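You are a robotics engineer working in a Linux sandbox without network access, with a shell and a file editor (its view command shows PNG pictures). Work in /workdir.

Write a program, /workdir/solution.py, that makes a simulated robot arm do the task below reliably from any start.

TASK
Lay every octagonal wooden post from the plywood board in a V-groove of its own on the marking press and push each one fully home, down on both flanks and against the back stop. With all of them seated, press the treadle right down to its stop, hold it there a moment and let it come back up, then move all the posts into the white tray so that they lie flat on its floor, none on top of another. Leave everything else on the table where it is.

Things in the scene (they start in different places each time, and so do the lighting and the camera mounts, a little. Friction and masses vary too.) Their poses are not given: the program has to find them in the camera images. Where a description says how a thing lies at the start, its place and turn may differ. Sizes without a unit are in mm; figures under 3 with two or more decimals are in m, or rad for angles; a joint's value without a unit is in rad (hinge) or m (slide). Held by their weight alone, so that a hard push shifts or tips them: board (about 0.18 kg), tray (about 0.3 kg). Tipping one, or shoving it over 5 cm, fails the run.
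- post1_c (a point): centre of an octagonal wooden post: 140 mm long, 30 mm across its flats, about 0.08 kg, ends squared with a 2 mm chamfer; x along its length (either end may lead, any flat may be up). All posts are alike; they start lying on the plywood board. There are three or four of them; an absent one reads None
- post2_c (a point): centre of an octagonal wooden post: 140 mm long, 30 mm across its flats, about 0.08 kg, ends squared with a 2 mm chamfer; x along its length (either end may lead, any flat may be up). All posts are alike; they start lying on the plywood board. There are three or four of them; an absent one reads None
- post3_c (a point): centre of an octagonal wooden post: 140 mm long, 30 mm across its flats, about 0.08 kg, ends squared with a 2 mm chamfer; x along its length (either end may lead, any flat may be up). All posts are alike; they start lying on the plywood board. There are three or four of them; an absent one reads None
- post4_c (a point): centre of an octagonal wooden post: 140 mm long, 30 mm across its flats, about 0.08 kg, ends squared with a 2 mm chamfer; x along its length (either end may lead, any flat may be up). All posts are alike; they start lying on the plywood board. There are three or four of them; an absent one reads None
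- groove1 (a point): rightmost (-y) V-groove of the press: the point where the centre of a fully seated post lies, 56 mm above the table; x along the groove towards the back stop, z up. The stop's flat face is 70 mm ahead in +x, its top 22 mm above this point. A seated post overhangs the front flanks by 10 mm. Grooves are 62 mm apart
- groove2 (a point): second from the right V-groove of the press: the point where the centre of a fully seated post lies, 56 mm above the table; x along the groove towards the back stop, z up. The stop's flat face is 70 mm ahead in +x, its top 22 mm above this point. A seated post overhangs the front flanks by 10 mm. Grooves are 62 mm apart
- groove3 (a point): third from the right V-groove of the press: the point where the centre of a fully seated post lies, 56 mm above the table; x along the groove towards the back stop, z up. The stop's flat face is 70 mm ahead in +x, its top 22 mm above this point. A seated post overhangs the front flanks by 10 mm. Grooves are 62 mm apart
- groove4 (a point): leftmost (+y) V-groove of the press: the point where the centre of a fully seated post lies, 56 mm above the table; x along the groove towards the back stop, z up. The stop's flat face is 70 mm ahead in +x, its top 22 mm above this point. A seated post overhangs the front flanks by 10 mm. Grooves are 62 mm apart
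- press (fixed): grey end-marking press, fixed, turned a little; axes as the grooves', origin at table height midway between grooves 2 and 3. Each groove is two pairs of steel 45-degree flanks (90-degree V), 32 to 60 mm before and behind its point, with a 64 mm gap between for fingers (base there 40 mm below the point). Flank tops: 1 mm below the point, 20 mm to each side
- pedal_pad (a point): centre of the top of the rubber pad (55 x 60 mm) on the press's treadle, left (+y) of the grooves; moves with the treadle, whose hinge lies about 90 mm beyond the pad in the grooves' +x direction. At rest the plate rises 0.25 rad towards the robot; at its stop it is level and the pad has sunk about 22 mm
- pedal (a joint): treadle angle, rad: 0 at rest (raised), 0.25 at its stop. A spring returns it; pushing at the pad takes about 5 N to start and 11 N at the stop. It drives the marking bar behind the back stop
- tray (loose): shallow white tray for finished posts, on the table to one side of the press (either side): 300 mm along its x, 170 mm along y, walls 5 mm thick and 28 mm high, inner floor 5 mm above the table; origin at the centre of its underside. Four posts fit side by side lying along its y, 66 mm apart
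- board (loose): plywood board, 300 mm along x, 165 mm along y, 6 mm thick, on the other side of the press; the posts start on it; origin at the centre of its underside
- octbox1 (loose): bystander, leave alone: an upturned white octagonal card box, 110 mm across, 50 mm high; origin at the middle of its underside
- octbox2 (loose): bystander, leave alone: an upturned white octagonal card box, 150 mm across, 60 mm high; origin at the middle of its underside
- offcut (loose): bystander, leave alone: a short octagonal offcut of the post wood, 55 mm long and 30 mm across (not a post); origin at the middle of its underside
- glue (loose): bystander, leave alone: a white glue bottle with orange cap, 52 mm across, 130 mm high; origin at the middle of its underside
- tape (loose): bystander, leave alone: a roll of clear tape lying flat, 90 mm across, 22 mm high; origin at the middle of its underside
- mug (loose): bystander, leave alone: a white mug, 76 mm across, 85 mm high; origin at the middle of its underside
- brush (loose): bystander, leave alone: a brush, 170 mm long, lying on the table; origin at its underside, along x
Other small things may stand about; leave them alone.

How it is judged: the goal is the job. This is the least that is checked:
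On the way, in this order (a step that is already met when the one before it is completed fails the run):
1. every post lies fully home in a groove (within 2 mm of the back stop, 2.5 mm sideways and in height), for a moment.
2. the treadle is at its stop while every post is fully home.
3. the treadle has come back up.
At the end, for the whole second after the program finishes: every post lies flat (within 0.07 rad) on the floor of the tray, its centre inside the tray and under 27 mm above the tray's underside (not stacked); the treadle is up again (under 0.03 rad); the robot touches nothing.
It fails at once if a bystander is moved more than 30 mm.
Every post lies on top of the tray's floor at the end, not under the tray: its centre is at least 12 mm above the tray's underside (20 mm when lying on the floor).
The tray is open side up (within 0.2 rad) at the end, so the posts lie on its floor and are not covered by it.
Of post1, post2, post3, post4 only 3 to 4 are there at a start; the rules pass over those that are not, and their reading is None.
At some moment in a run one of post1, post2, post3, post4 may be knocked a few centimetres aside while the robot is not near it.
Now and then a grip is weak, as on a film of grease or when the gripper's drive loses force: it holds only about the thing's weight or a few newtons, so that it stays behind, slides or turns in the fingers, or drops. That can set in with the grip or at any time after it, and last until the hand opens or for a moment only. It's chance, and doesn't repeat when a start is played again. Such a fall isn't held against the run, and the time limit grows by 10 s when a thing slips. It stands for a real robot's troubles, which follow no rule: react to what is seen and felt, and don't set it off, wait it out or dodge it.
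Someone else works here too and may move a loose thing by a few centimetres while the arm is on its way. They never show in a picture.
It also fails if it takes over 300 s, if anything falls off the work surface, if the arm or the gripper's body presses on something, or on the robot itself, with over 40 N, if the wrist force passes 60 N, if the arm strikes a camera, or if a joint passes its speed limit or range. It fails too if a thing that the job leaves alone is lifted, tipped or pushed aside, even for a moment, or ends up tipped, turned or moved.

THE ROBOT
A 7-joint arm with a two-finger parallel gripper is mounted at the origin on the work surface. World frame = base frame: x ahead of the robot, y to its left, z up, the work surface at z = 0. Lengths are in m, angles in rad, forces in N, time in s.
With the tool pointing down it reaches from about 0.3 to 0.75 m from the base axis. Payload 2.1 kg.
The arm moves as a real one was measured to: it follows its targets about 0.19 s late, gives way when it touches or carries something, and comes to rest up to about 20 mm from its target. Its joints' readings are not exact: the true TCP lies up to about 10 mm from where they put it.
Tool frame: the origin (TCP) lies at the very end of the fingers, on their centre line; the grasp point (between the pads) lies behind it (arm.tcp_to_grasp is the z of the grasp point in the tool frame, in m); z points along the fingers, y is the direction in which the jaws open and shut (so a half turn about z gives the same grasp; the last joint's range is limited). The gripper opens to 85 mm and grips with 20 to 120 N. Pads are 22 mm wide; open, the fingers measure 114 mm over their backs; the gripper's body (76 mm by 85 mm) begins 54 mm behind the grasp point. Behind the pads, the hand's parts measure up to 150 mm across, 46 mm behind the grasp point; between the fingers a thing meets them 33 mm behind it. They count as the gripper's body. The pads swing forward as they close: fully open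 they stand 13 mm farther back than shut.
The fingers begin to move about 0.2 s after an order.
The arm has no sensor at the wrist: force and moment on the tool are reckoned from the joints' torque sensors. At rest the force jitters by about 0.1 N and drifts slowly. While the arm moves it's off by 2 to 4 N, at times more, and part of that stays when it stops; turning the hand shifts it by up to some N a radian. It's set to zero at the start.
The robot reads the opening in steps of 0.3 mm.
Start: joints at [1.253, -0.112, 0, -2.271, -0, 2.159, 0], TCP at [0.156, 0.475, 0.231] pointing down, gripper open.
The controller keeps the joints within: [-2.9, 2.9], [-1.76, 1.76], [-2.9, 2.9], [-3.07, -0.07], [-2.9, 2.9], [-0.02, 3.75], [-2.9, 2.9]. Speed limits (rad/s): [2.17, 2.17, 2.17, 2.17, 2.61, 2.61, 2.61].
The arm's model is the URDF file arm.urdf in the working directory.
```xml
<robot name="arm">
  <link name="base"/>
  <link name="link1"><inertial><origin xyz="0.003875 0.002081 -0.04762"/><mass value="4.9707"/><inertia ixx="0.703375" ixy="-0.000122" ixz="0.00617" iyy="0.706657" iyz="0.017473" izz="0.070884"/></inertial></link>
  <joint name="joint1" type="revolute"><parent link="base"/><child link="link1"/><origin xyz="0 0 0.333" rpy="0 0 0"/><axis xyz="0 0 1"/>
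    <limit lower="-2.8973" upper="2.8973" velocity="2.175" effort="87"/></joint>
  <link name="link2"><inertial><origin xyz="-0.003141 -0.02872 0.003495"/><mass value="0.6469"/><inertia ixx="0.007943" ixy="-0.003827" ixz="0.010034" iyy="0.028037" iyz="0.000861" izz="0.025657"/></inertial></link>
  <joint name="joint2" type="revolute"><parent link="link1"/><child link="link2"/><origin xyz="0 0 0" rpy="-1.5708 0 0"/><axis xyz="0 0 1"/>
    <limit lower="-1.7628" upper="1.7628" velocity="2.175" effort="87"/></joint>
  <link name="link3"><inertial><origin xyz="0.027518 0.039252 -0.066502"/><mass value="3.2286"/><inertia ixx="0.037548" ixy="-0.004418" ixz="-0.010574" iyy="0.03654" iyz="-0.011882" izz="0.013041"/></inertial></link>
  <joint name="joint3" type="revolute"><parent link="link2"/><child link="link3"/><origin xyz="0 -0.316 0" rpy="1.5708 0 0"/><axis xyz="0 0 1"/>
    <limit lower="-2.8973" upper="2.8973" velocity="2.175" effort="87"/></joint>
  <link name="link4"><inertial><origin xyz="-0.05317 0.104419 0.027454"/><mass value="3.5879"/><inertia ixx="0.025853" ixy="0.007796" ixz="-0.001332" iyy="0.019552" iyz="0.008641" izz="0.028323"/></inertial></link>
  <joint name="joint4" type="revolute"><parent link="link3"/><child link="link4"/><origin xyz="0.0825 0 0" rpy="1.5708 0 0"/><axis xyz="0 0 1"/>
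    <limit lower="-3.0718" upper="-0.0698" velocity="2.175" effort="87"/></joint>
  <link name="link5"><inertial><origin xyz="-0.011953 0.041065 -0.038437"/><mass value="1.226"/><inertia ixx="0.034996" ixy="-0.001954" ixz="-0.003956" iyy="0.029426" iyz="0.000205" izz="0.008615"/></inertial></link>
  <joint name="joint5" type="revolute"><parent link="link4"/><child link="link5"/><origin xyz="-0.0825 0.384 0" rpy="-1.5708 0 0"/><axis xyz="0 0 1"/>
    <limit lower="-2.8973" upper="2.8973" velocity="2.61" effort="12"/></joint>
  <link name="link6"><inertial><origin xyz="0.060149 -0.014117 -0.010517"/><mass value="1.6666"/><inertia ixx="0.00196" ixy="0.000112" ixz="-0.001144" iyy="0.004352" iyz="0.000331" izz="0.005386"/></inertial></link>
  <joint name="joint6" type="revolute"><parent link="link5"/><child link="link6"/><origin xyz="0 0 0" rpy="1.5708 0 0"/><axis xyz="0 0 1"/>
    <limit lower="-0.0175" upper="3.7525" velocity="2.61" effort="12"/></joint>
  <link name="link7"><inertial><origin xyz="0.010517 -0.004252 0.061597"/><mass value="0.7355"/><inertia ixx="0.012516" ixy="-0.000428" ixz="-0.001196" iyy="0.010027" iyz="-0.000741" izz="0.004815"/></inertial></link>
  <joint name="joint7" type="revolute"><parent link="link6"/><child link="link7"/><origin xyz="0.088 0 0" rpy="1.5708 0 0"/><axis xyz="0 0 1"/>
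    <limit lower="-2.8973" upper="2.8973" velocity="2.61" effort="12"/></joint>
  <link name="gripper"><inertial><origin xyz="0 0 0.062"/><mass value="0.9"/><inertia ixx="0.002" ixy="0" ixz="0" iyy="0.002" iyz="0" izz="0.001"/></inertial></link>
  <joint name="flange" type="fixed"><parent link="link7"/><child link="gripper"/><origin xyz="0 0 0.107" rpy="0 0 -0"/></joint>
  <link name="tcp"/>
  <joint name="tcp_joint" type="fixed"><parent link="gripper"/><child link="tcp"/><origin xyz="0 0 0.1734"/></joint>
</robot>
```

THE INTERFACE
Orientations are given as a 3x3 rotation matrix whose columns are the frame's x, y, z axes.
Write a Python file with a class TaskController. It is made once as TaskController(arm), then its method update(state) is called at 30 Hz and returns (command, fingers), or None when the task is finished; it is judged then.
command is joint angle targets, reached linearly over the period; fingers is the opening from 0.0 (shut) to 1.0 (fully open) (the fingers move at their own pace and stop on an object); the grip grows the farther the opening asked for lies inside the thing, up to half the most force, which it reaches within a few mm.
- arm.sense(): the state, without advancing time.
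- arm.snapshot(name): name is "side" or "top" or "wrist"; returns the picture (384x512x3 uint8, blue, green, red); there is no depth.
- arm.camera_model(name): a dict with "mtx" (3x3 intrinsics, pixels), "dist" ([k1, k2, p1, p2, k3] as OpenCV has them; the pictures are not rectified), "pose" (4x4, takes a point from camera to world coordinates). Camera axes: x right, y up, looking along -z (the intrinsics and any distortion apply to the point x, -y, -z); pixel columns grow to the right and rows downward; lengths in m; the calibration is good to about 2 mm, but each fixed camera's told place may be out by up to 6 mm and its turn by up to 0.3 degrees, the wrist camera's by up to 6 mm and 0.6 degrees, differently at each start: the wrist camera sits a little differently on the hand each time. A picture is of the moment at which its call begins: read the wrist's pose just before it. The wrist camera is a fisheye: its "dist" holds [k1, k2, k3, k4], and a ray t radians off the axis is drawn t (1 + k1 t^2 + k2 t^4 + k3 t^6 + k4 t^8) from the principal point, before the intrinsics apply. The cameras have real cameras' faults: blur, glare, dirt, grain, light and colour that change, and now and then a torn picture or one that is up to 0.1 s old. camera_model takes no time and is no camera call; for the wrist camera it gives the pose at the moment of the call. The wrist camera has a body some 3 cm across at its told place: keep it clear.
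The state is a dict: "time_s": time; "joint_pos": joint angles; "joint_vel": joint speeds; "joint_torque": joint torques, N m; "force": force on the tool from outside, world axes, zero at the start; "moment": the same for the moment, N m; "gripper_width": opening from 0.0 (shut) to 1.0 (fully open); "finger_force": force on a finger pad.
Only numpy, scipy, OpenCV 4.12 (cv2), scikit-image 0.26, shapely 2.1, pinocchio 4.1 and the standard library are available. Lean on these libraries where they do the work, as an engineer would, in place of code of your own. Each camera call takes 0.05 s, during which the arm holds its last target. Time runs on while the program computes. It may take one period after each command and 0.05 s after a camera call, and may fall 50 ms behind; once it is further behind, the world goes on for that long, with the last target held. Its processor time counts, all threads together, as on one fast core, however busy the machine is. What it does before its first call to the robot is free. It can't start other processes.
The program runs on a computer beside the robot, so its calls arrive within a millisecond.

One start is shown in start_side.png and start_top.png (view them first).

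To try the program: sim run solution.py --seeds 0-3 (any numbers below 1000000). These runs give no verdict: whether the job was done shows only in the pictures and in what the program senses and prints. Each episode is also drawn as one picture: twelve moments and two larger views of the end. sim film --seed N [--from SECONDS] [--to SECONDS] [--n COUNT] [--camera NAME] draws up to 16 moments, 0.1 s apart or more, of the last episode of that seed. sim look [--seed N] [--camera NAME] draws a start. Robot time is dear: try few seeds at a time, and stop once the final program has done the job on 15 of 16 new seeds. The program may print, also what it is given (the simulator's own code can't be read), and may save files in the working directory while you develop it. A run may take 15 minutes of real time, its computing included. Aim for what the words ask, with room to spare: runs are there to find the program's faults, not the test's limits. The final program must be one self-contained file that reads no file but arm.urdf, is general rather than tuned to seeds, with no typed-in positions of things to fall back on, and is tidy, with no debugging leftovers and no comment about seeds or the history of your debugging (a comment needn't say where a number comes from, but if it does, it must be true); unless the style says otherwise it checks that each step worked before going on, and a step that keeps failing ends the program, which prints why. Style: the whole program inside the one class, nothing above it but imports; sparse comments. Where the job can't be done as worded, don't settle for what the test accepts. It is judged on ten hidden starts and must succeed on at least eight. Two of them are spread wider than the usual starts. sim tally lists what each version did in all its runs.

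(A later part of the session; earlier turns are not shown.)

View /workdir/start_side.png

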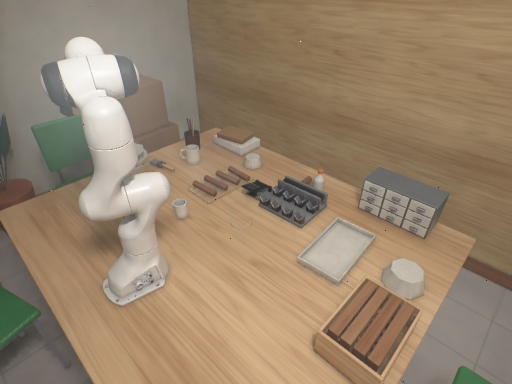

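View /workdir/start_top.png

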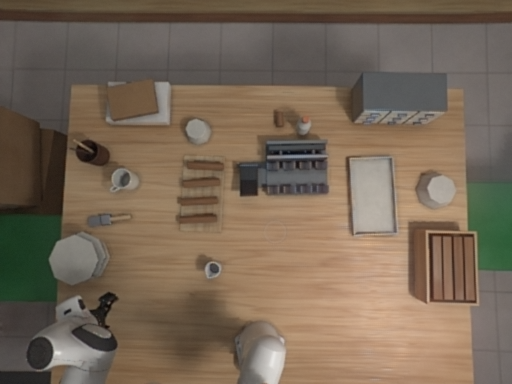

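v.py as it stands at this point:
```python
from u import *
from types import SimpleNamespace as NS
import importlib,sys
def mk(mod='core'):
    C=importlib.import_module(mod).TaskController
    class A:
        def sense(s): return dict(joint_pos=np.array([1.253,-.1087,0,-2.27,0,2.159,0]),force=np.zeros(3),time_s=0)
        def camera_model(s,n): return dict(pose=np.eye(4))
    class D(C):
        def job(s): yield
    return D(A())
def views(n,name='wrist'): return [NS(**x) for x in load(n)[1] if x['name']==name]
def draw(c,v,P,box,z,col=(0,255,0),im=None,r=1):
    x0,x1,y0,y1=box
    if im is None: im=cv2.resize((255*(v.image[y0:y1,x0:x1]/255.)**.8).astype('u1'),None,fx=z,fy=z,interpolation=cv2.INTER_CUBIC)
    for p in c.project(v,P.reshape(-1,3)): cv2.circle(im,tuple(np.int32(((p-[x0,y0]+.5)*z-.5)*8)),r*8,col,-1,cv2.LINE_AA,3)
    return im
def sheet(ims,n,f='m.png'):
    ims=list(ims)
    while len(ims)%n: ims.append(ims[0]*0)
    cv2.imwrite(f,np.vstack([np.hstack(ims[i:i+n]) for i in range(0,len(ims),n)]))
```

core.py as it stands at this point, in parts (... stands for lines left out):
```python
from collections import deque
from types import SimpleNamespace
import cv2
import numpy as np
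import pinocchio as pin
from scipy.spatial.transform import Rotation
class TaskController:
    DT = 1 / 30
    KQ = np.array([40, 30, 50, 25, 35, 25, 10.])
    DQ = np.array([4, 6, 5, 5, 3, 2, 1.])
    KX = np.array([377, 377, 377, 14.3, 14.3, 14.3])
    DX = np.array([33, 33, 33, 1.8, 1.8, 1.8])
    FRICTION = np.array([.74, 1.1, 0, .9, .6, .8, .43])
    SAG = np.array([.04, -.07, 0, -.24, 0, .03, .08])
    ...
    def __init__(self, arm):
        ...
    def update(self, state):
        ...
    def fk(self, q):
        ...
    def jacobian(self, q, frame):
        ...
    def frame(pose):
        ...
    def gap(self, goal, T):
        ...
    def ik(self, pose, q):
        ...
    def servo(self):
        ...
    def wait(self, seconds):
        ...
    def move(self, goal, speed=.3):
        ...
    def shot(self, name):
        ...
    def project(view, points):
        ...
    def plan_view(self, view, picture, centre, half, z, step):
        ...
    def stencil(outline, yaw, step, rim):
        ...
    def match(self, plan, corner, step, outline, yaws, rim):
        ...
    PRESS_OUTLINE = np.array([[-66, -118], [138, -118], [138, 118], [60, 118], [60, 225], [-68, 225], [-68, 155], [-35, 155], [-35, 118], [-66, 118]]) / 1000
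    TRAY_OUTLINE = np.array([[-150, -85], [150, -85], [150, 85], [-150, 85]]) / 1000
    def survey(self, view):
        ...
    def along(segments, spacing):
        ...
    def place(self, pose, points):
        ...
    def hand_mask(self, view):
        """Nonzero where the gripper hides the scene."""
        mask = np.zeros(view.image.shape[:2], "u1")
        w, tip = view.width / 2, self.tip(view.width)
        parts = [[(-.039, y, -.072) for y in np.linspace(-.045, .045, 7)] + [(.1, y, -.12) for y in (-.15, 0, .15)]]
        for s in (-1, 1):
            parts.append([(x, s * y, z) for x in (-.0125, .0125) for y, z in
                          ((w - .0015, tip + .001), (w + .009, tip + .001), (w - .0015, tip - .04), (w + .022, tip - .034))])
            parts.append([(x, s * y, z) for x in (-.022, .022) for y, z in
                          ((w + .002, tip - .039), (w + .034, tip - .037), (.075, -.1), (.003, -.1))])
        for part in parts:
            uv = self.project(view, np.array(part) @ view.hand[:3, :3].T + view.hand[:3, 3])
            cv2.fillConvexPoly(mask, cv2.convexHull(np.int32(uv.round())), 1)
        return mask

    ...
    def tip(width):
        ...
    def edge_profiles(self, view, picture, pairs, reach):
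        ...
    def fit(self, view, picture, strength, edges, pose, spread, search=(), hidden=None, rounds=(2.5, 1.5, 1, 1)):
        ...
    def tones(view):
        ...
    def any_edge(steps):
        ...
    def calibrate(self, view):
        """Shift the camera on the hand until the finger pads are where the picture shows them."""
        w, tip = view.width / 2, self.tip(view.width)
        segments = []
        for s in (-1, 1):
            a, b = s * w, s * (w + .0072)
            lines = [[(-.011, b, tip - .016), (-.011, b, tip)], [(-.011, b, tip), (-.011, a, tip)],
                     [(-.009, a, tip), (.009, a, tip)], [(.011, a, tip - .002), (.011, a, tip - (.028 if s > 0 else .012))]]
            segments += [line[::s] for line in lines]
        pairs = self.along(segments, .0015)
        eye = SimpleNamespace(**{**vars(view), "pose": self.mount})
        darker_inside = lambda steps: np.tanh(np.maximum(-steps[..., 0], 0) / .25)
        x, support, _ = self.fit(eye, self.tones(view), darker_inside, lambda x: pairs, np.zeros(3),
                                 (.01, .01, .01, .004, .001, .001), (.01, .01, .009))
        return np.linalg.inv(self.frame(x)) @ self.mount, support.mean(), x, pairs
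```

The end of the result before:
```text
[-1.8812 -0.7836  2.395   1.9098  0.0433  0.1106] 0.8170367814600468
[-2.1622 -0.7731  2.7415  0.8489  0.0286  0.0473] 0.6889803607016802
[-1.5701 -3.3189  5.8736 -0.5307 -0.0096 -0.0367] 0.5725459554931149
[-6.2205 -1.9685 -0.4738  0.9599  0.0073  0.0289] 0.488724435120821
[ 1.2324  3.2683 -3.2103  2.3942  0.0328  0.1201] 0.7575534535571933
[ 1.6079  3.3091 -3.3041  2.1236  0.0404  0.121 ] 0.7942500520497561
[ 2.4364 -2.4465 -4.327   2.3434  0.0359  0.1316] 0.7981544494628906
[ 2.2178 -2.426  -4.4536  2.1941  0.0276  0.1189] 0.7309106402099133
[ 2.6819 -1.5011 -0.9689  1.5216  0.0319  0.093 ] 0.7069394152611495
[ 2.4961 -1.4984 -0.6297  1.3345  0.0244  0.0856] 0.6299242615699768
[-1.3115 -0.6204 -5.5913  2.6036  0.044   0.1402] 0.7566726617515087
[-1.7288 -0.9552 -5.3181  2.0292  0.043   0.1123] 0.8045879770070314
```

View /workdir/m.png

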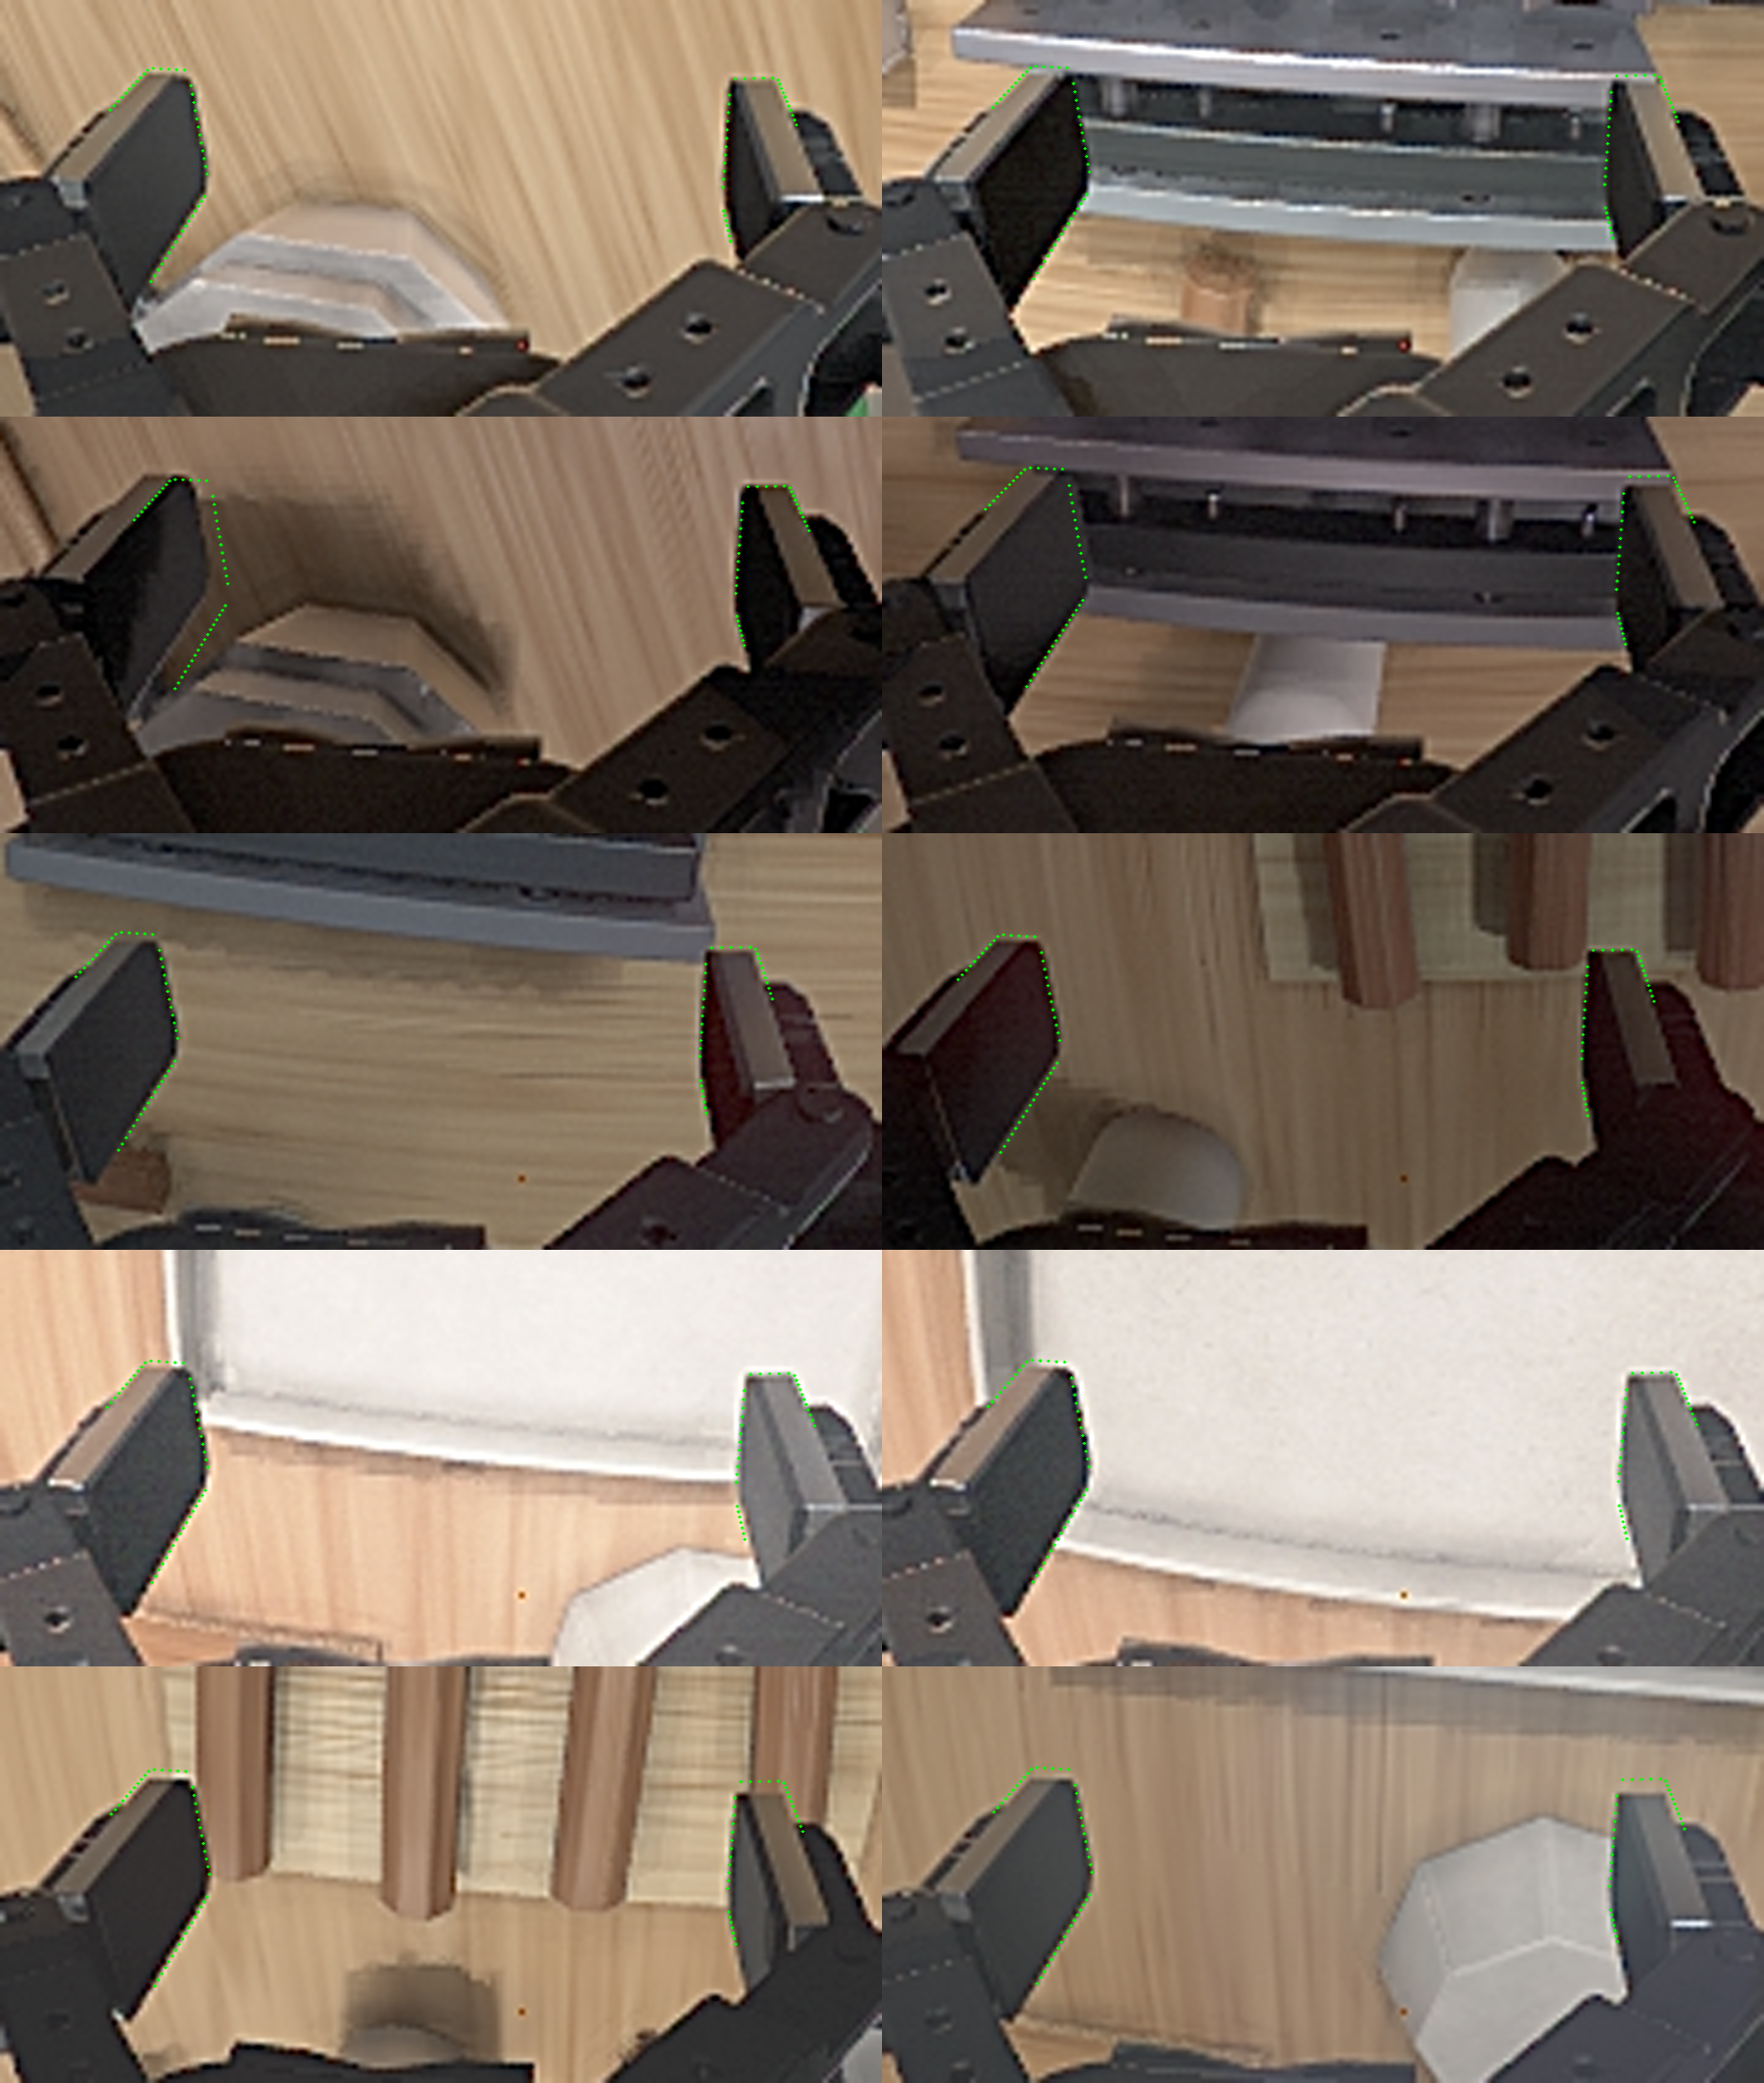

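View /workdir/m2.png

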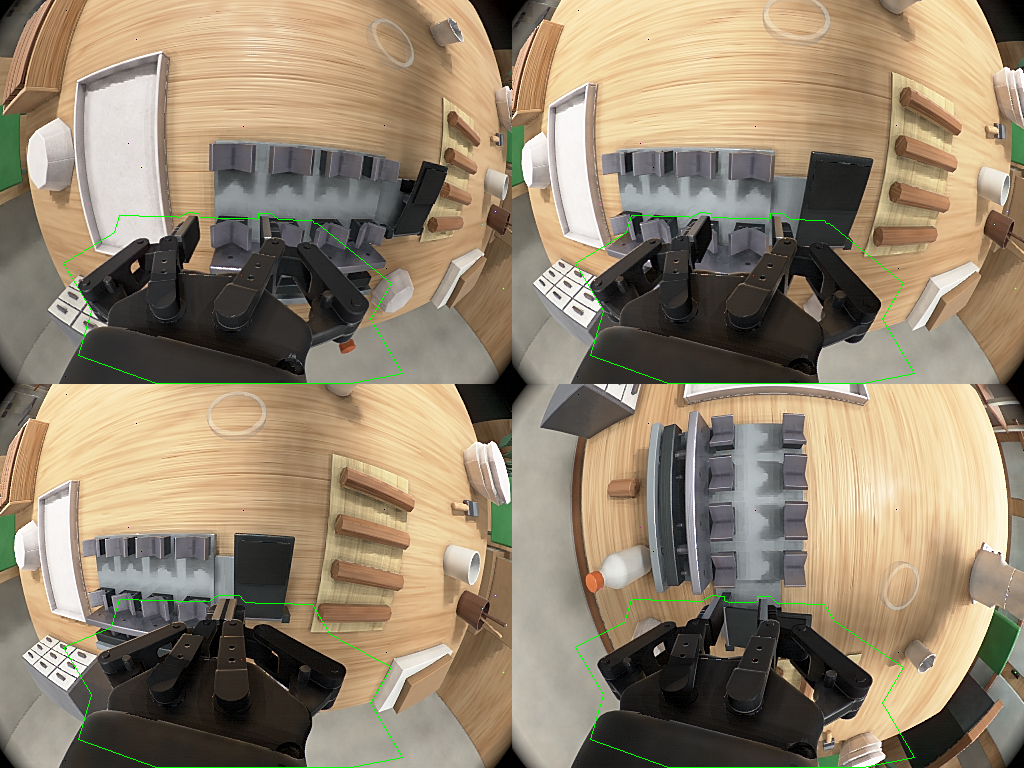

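```bash
cd /workdir; python3 - <<'E'
s=open('core.py').read()
s=s.replace('''            parts.append([(x, s * y, z) for x in (-.022, .022) for y, z in
                          ((w + .002, tip - .039), (w + .034, tip - .037), (.075, -.1), (.003, -.1))])''','''            parts.append([(k * x, s * y, z) for k in (-1, 1) for x, y, z in
                          ((.014, w + .001, tip - .04), (.013, w + .036, tip - .04), (.018, .075, -.1), (.02, .003, -.1))])''')
s=s.replace("parts = [[(-.039, y, -.072) for y in np.linspace(-.045, .045, 7)]","parts = [[(-.02, y, -.072) for y in (-.025, .025)] + [(-.035, y, -.1) for y in (-.05, .05)]")
s=s.replace("(-.011, b, tip - .016), (-.011, b, tip)], [(-.011, b, tip), (-.011, a, tip)]","(-.0105, b, tip - .016), (-.0105, b, tip)], [(-.0102, b, tip), (-.0102, a, tip)]")
open('core.py','w').write(s)
E
cat > pm.py <<'E'
from v import *
c=mk()
def segs():
    S=[]
    for g in (-93,-31,31,93):
        for x0,x1 in ((-60,-32),(32,60)):
            for s in (-1,1):
                S+=[[(x0,g+s*20,55),(x1,g+s*20,55)],[(x0,g+s*20,55),(x0,g,35)],[(x1,g+s*20,55),(x1,g,35)]]
    S+=[[(70,-118,78),(70,118,78)]]
    return np.array(S)/1000
G=np.array([[(82,-118,78),(82,118,78)],[(70,-118,78),(82,-118,78)],[(70,118,78),(82,118,78)],[(-66,-118,16),(130,-118,16)],[(-66,118,16),(130,118,16)],[(-66,-118,16),(-66,118,16)]])/1000
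if __name__=='__main__':
  ims=[]
  for n in ('b0','b1'):
    V=views(n); t=views(n,'top')[0]; press=c.survey(t)[0]
    c.mount=np.linalg.inv(V[0].hand)@V[0].pose
    a=NS(**vars(V[0])); a.image=np.mean([V[k].image for k in (0,1,2,8)],0); M,s,x,_=c.calibrate(a); print(x*1000,s)
    pairs=c.along(segs(),.007)
    for v in V[1:8]:
        v.pose=v.hand@M
        x,s,seen=c.fit(v,c.tones(v),c.any_edge,lambda x:pairs,press,(.02,.02,.01,.05,.01,.01),(.02,.02,.01,.05),c.hand_mask(v)); print(x,s[seen].mean(),seen.mean())
        if n=='b0':
            im=draw(c,v,c.place(x,pairs[seen,0]),(100,400,30,270),3); ims.append(draw(c,v,c.place(x,c.along(G,.005)[:,0]),(100,400,30,270),3,(0,0,255),im))
  sheet([ims[i] for i in (0,1,2,4,5,6)],2)
E
python3 pm.py
```

View /workdir/m.png

```text
[-2.3551 -0.8102  2.5282  0.8018  0.0263  0.0463] 0.7114459588192403
[ 0.6287 -0.1467  0.0029 -0.0579 -0.0029 -0.0048] 0.6570319291454794 0.9867256637168141
[ 0.6282 -0.1458  0.0031 -0.0577 -0.0042 -0.005 ] 0.5901154730225278 0.9469026548672567
[ 0.6291 -0.1477  0.0047 -0.0474  0.0005 -0.0083] 0.5008471219698128 0.7654867256637168
[ 0.6272 -0.1456  0.0053 -0.0594 -0.0031 -0.0043] 0.5579951877395312 0.6902654867256637
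[ 0.6262 -0.1466  0.0044 -0.0631 -0.0035 -0.0074] 0.5760065866103444 0.8539823008849557
[ 0.6277 -0.1448  0.0026 -0.0584 -0.0069 -0.0026] 0.6376840793321618 1.0
[ 0.6295 -0.1472  0.0015 -0.0578 -0.0065 -0.0066] 0.6395931071161631 0.8893805309734514
[-5.9761 -1.9464 -0.5962  2.0391  0.0269  0.0865] 0.5978301372379065
[ 0.6048 -0.0502  0.0025 -0.0984 -0.0007 -0.0004] 0.6563407462006727 0.9867256637168141
[ 0.6045 -0.0497  0.0018 -0.0994 -0.0049 -0.0013] 0.6525000371387072 0.9469026548672567
[ 0.6053 -0.0512  0.003  -0.1005 -0.0032 -0.0067] 0.4851087868906731 0.7610619469026548
[ 0.6019 -0.0481  0.0039 -0.0879 -0.0111  0.0057] 0.5574941742646543 0.6991150442477876
[ 0.6011 -0.0491  0.0026 -0.0972 -0.0062 -0.0002] 0.5894216933680064 0.8716814159292036
[ 0.6026 -0.0495  0.0018 -0.098  -0.0019 -0.0035] 0.645378301035514 1.0
[ 0.6066 -0.0516  0.0011 -0.0986 -0.0019 -0.0038] 0.6732246553897858 0.8849557522123894
```

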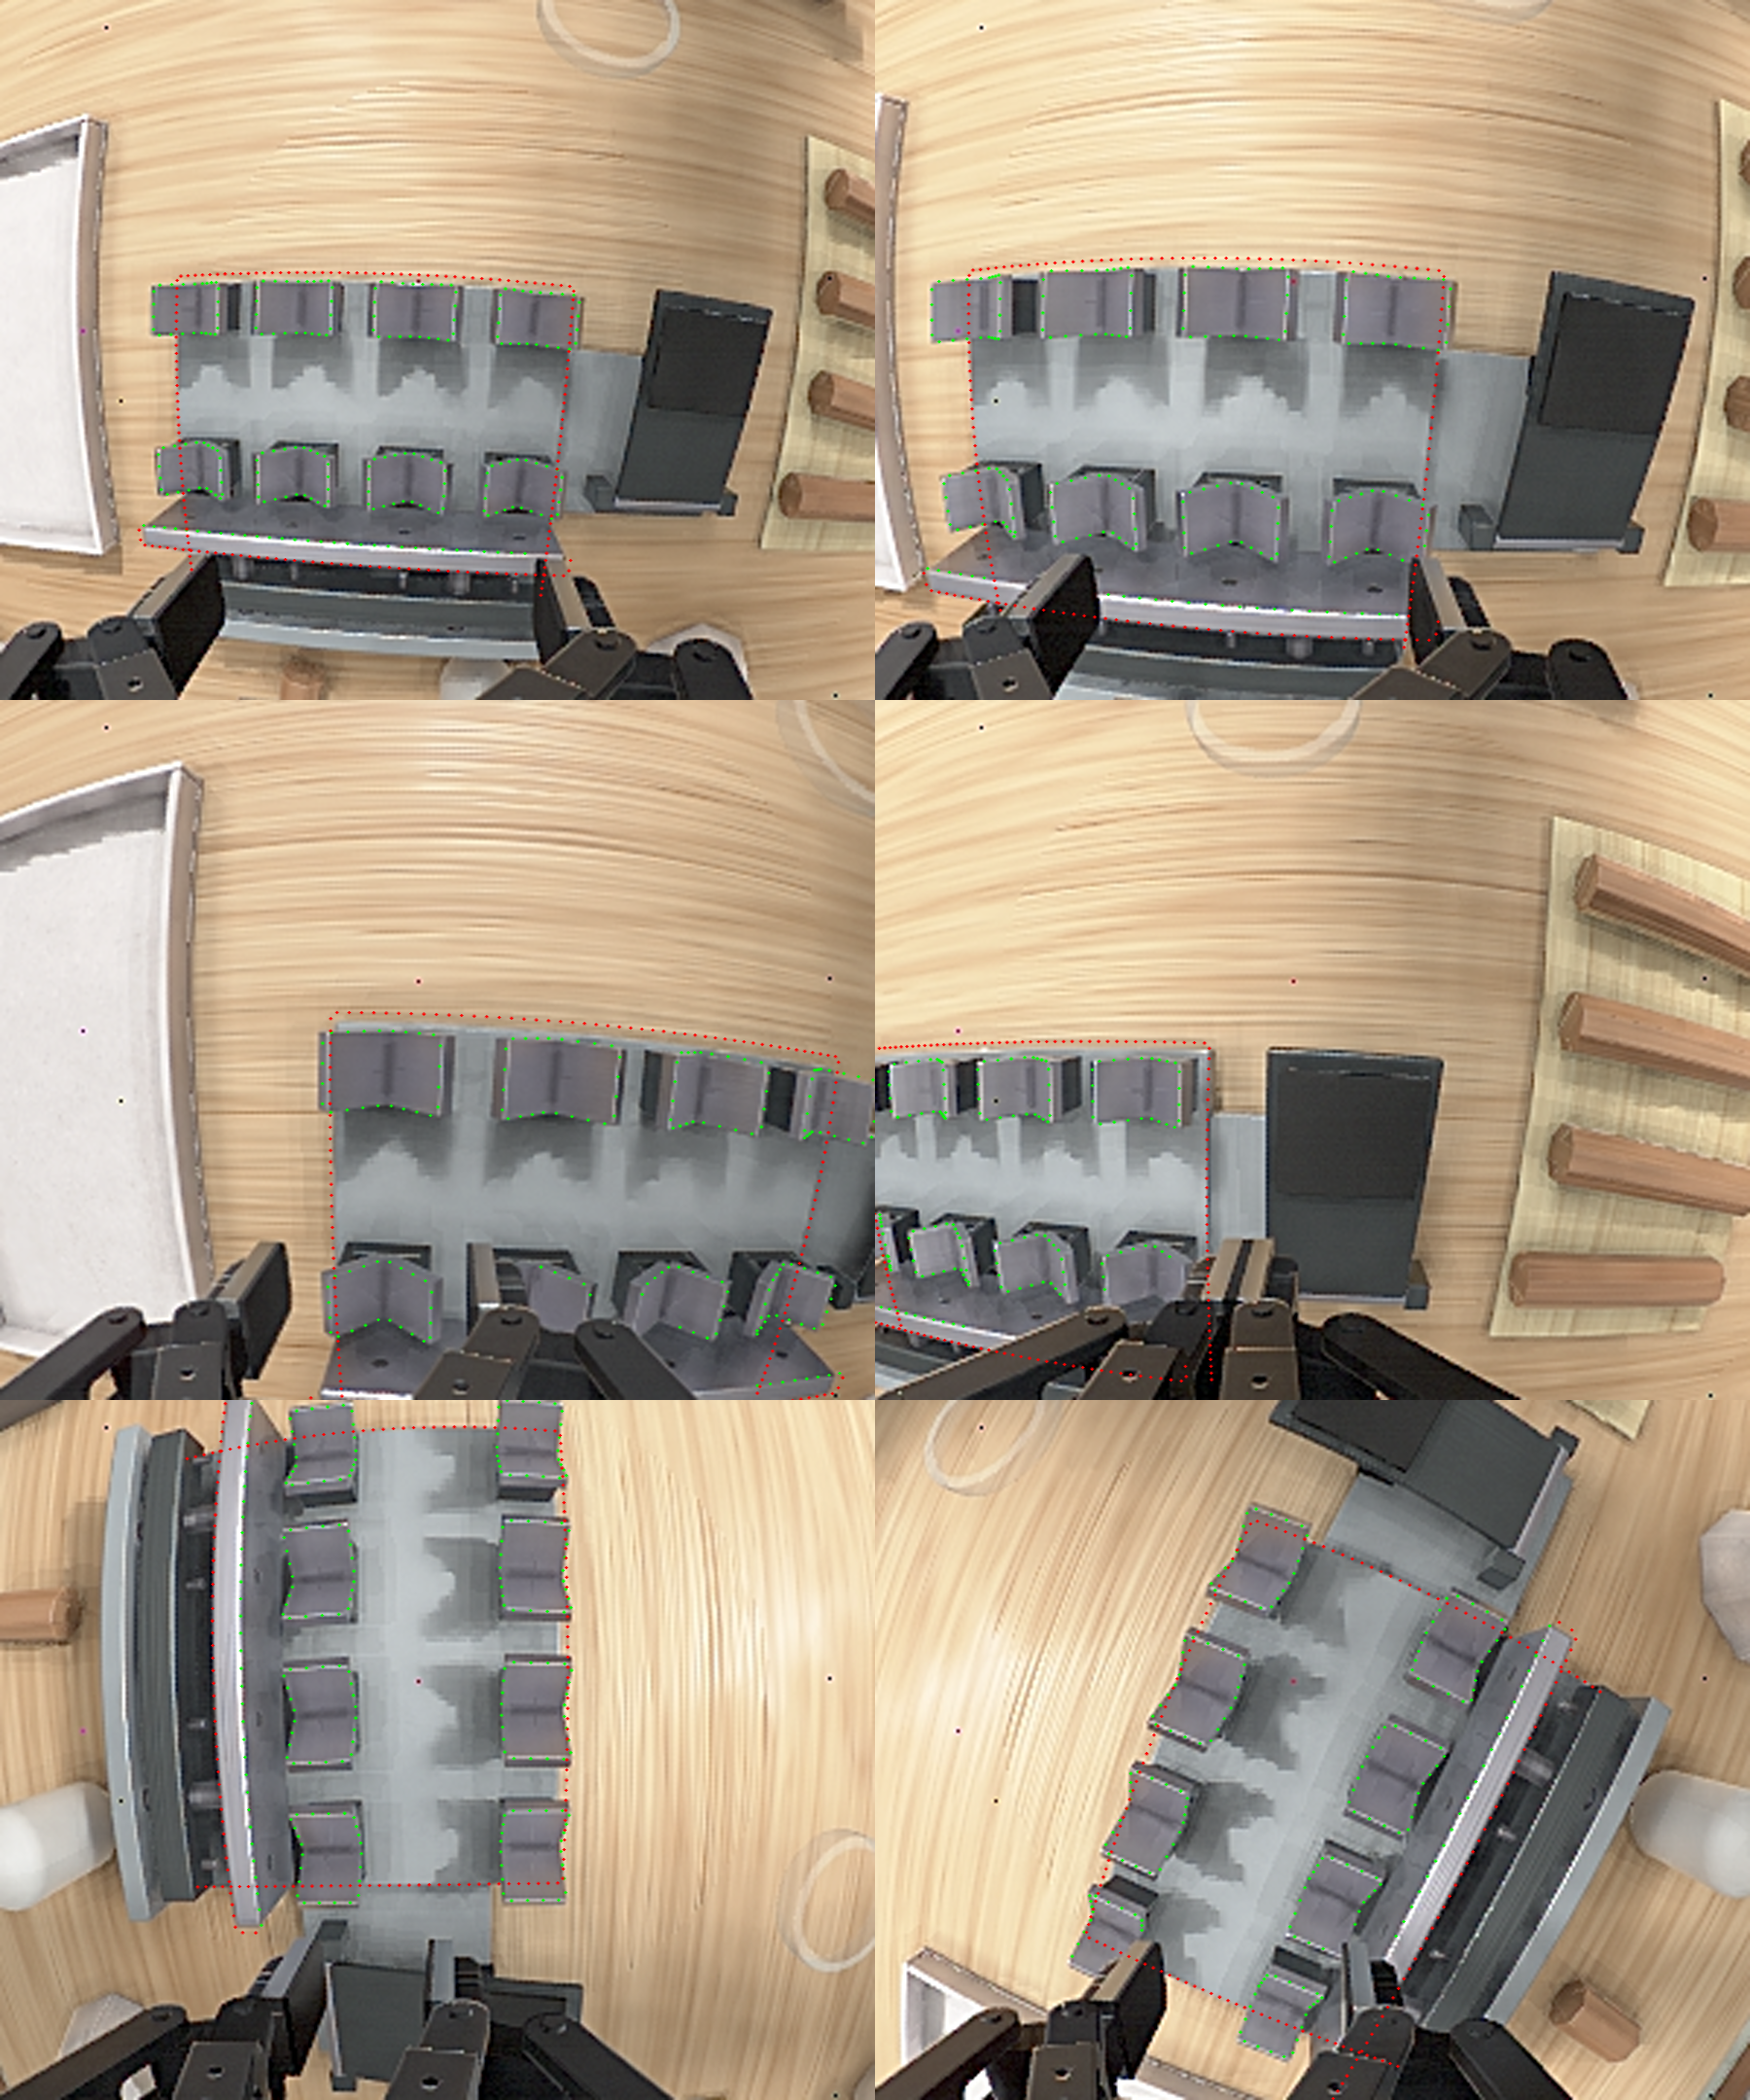

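```bash
cd /workdir; cat > pm2.py <<'E'
from pm import *
from scipy.optimize import least_squares
D=[]
for n in ('b0','b1'):
    V=views(n); t=views(n,'top')[0]; press=c.survey(t)[0]
    c.mount=np.linalg.inv(V[0].hand)@V[0].pose
    a=NS(**vars(V[0])); a.image=np.mean([V[k].image for k in (0,1,2,8)],0); M,s,x,_=c.calibrate(a)
    pairs=c.along(segs(),.007)
    for v in V[1:8]:
        v.pose=v.hand@M
        x,s,seen=c.fit(v,c.tones(v),c.any_edge,lambda x:pairs,press,(.02,.02,.01,.05,.01,.01),(.02,.02,.01,.05),c.hand_mask(v)); D.append((v,x))
org={0:(0,0),1:(875,0),4:(875,700),6:(875,1400)}
pts={'fl':{0:(658,290),4:(1268,1049),1:(1552,272)},'fr':{0:(772,310),4:(1442,1053),1:(1695,298)},'bl':{0:(617,500),1:(1497,540),6:(1510,1547)},'br':{0:(724,503),4:(1407,1297),1:(1622,541),6:(1557,1438)},
'pbl':{0:(650,406),4:(1277,1192),1:(1540,421),6:(1405,1445)},'pbr':{0:(746,418),4:(1425,1200),1:(1664,432)},'pfl':{0:(664,304),4:(1279,1067),1:(1563,292)}}
for k,o in pts.items():
    r=least_squares(lambda p:np.concatenate([c.project(D[i][0],c.place(D[i][1],p[None]))[0]-((np.array(u)-org[i])/.9722/3+[99.67,29.67]) for i,u in o.items()]),[0,.18,.05],x_scale=.01)
    print(k,r.x*1000,np.abs(r.fun).max())
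E
python3 pm2.py
```

```text
fl [-67.687  151.1575  64.296 ] 0.3232350536670765
fr [-69.4841 220.3613  64.376 ] 1.618022300007084
bl [ 47.2558 146.3139  52.3746] 0.29021078059938077
br [ 49.4418 220.4353  41.1872] 1.9204185801813196
pbl [ -9.7715 156.03    66.3965] 4.849392305560784
pbr [ -5.6632 221.7138  51.0413] 0.9181058868898617
pfl [-60.7421 155.8549  64.4881] 0.35743542106678206
```

```bash
cd /workdir; cat >> pm2.py <<'E'
def model(p):
    y0,y1,xf,zf,ys,xs,yb,xb,yo,zo=p; zb=zf-(45-xf)*.2553
    S=[[(xf,y0,zf),(45,y0,zb)],[(xf,y1,zf),(45,y1,zb)],[(xf,y0,zf),(xf,y1,zf)],[(xs,-ys,78),(xs,ys,78)],[(70,-ys,78),(xs,-ys,78)],[(70,ys,78),(xs,ys,78)],[(-60,-yb,16),(60,-yb,16)],[(-60,yb,16),(60,yb,16)],[(xb,-yb,16),(xb,yb,16)]]
    for g in (-93,-31,31,93):
        for x0,x1 in ((-60,-32),(32,60)):
            for s in (-1,1): S+=[[(x0,g+s*yo,zo),(x1,g+s*yo,zo)]]
    S=np.array(S)/1000; u=np.linspace(.1,.9,6)[None,:,None]
    return np.stack([S[:,:1]+(S[:,1:]-S[:,:1])*(u+e) for e in (0,.001)],2).reshape(-1,2,3)
p=np.array([151,221,-68,64,115,82,117,-62,22.8,52.2])
for it in range(5):
    O=[]
    for v,x in D:
        uv,nm,off,st=c.edge_profiles(v,c.tones(v),c.place(x,model(p)),3); s=np.linalg.norm(st,axis=2)*np.exp(-off**2/18); k=s.argmax(1)
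        ok=((uv>8)&(uv<(504,376))).all(1); ok[ok]=c.hand_mask(v)[np.int32(uv[ok,1]),np.int32(uv[ok,0])]==0
        O.append((uv+nm*off[k,None],nm,ok*np.minimum(s.max(1),.3)/.3))
    r=least_squares(lambda p:np.concatenate([((c.project(v,c.place(x,model(p)[:,0]))-t)*nm).sum(1)*w for (v,x),(t,nm,w) in zip(D,O)]),p,loss='cauchy',f_scale=.5); p=r.x
print(p)
ims=[]
for i in (1,4,6,8,11,12):
    v,x=D[i]; im=draw(c,v,c.place(x,model(p)[:,0]),(100,400,30,270),3)
    pad=np.array([(-34+a*27.5*.969,186+b*30,60-a*27.5*.247) for a in (-1,0,1) for b in (-1,0,1)])/1000
    ims.append(draw(c,v,c.place(x,pad),(100,400,30,270),3,(0,0,255),im,2))
sheet(ims,2)
E
python3 pm2.py | tail -1
```

View /workdir/m.png

```text
[150.319  220.5442 -68.0935  65.5494 114.8677  81.4513 117.7826 -61.7639  23.8842  49.65  ]
```

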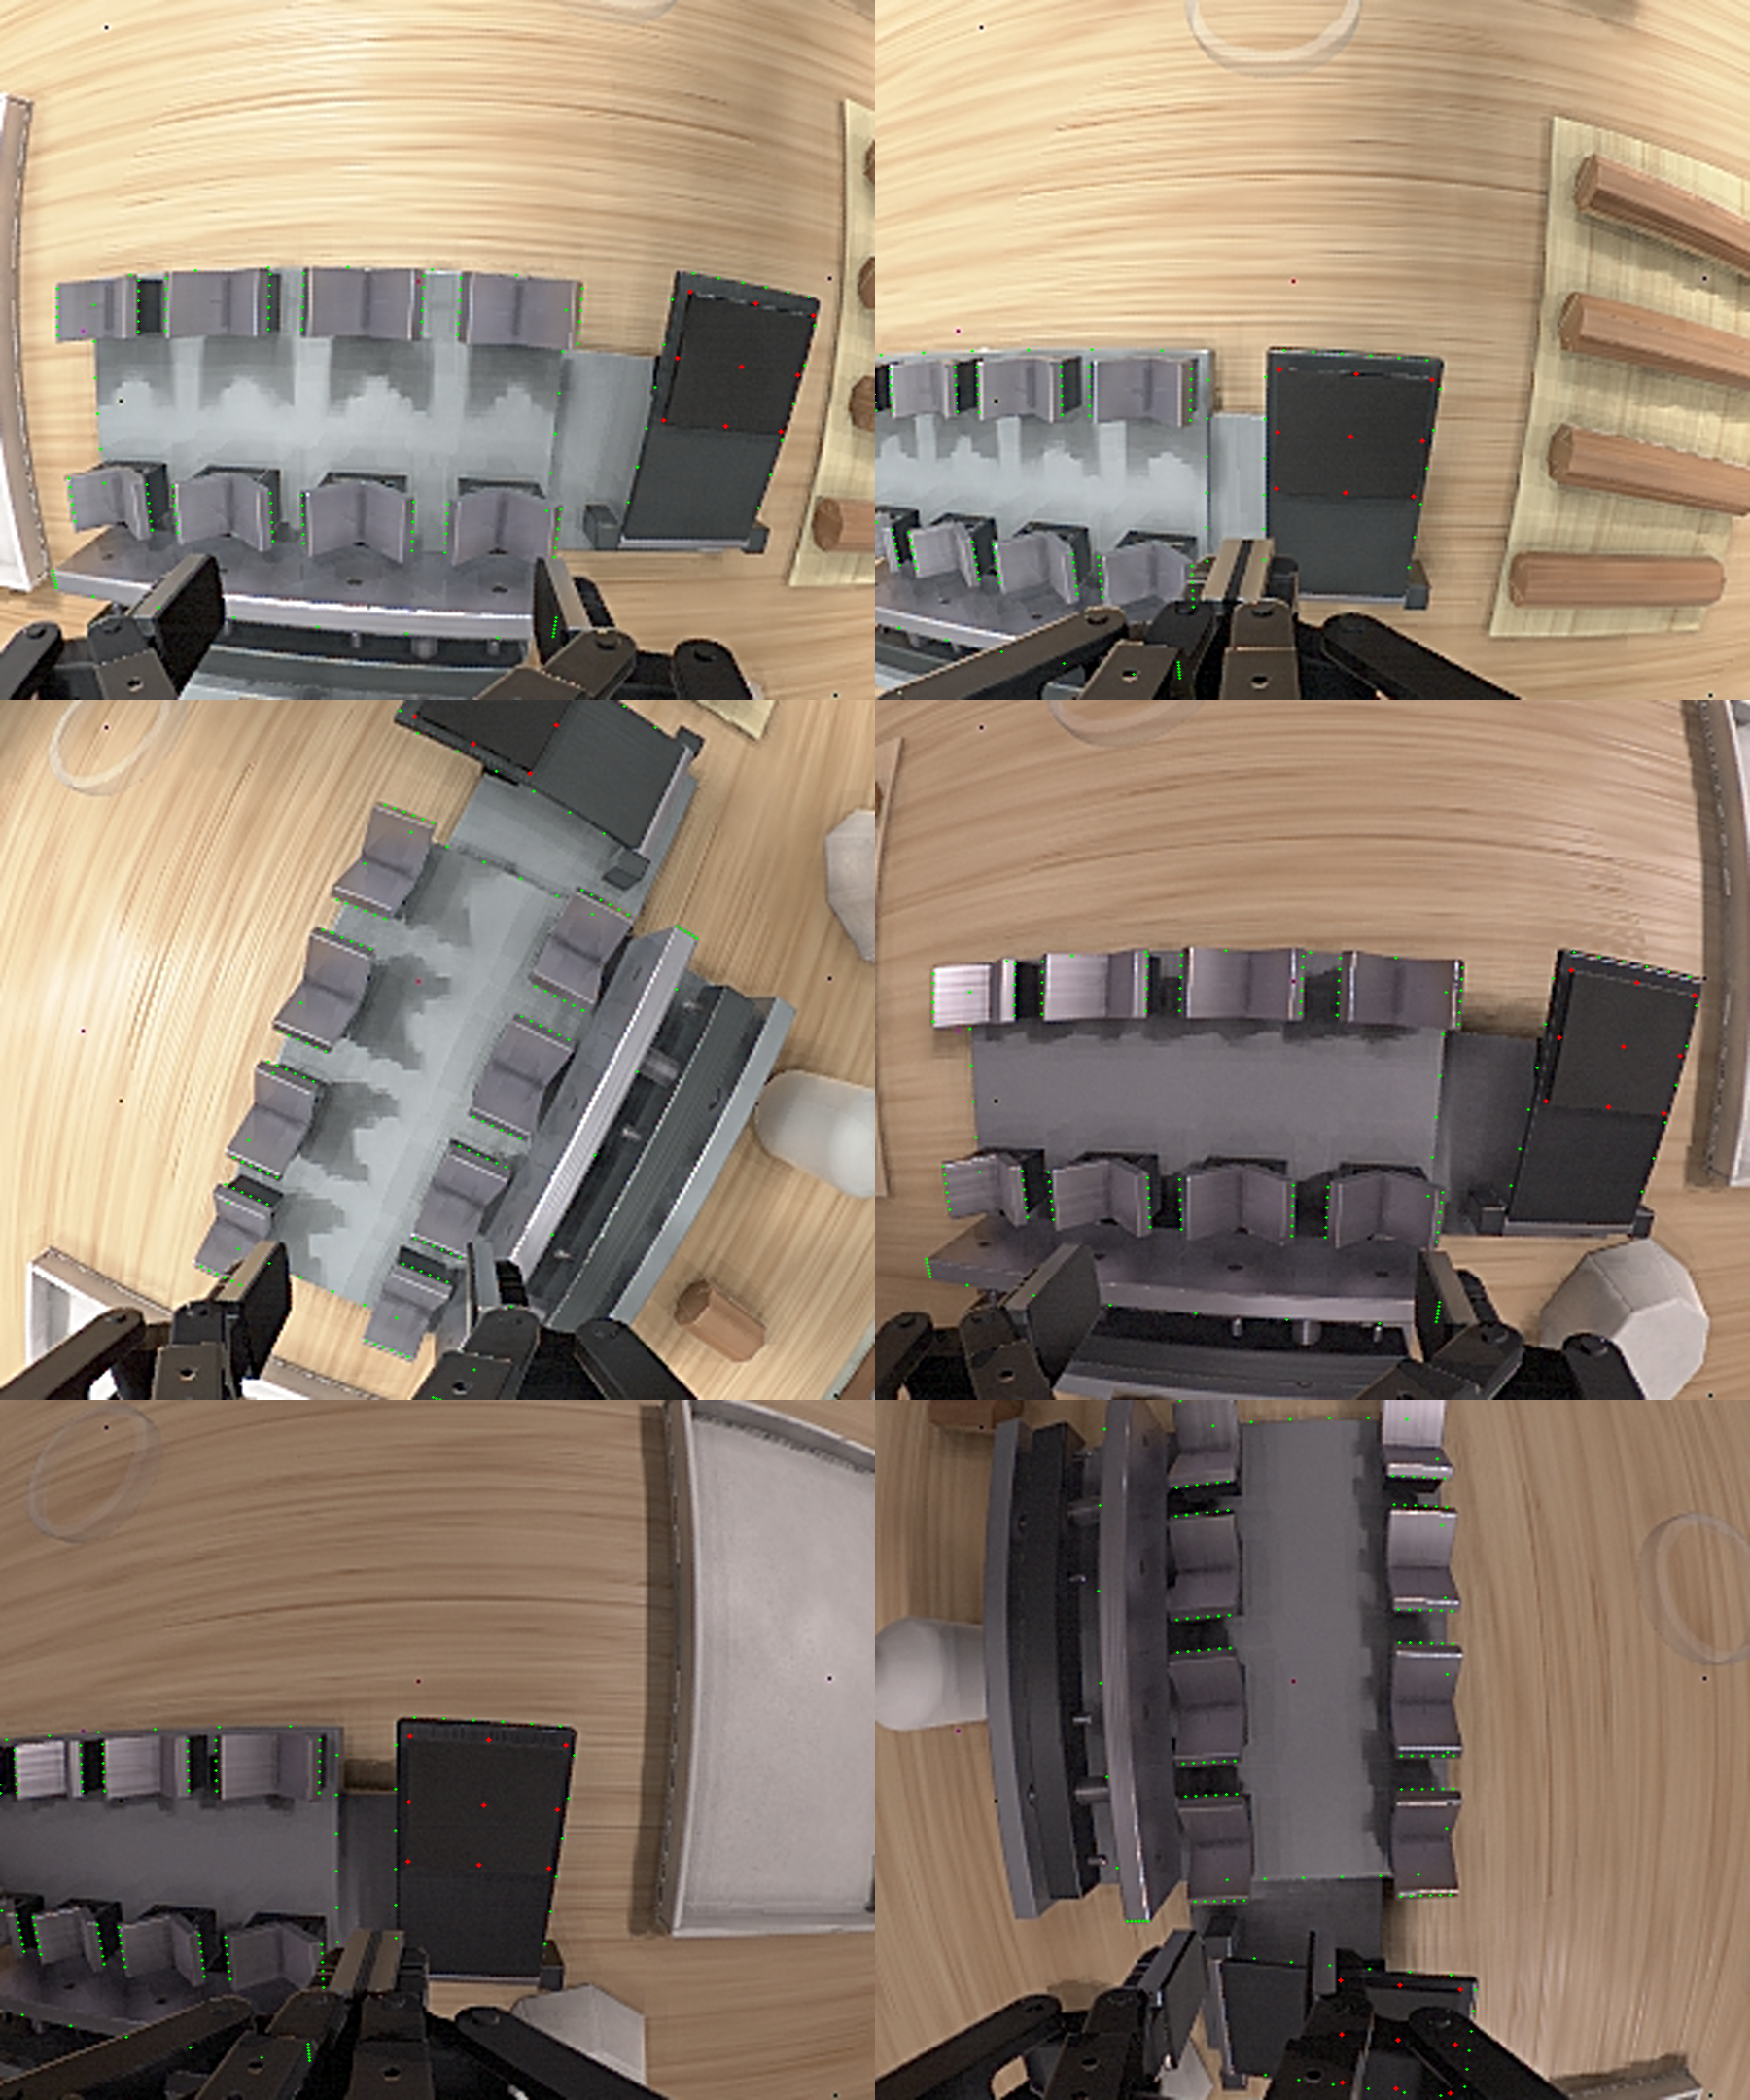

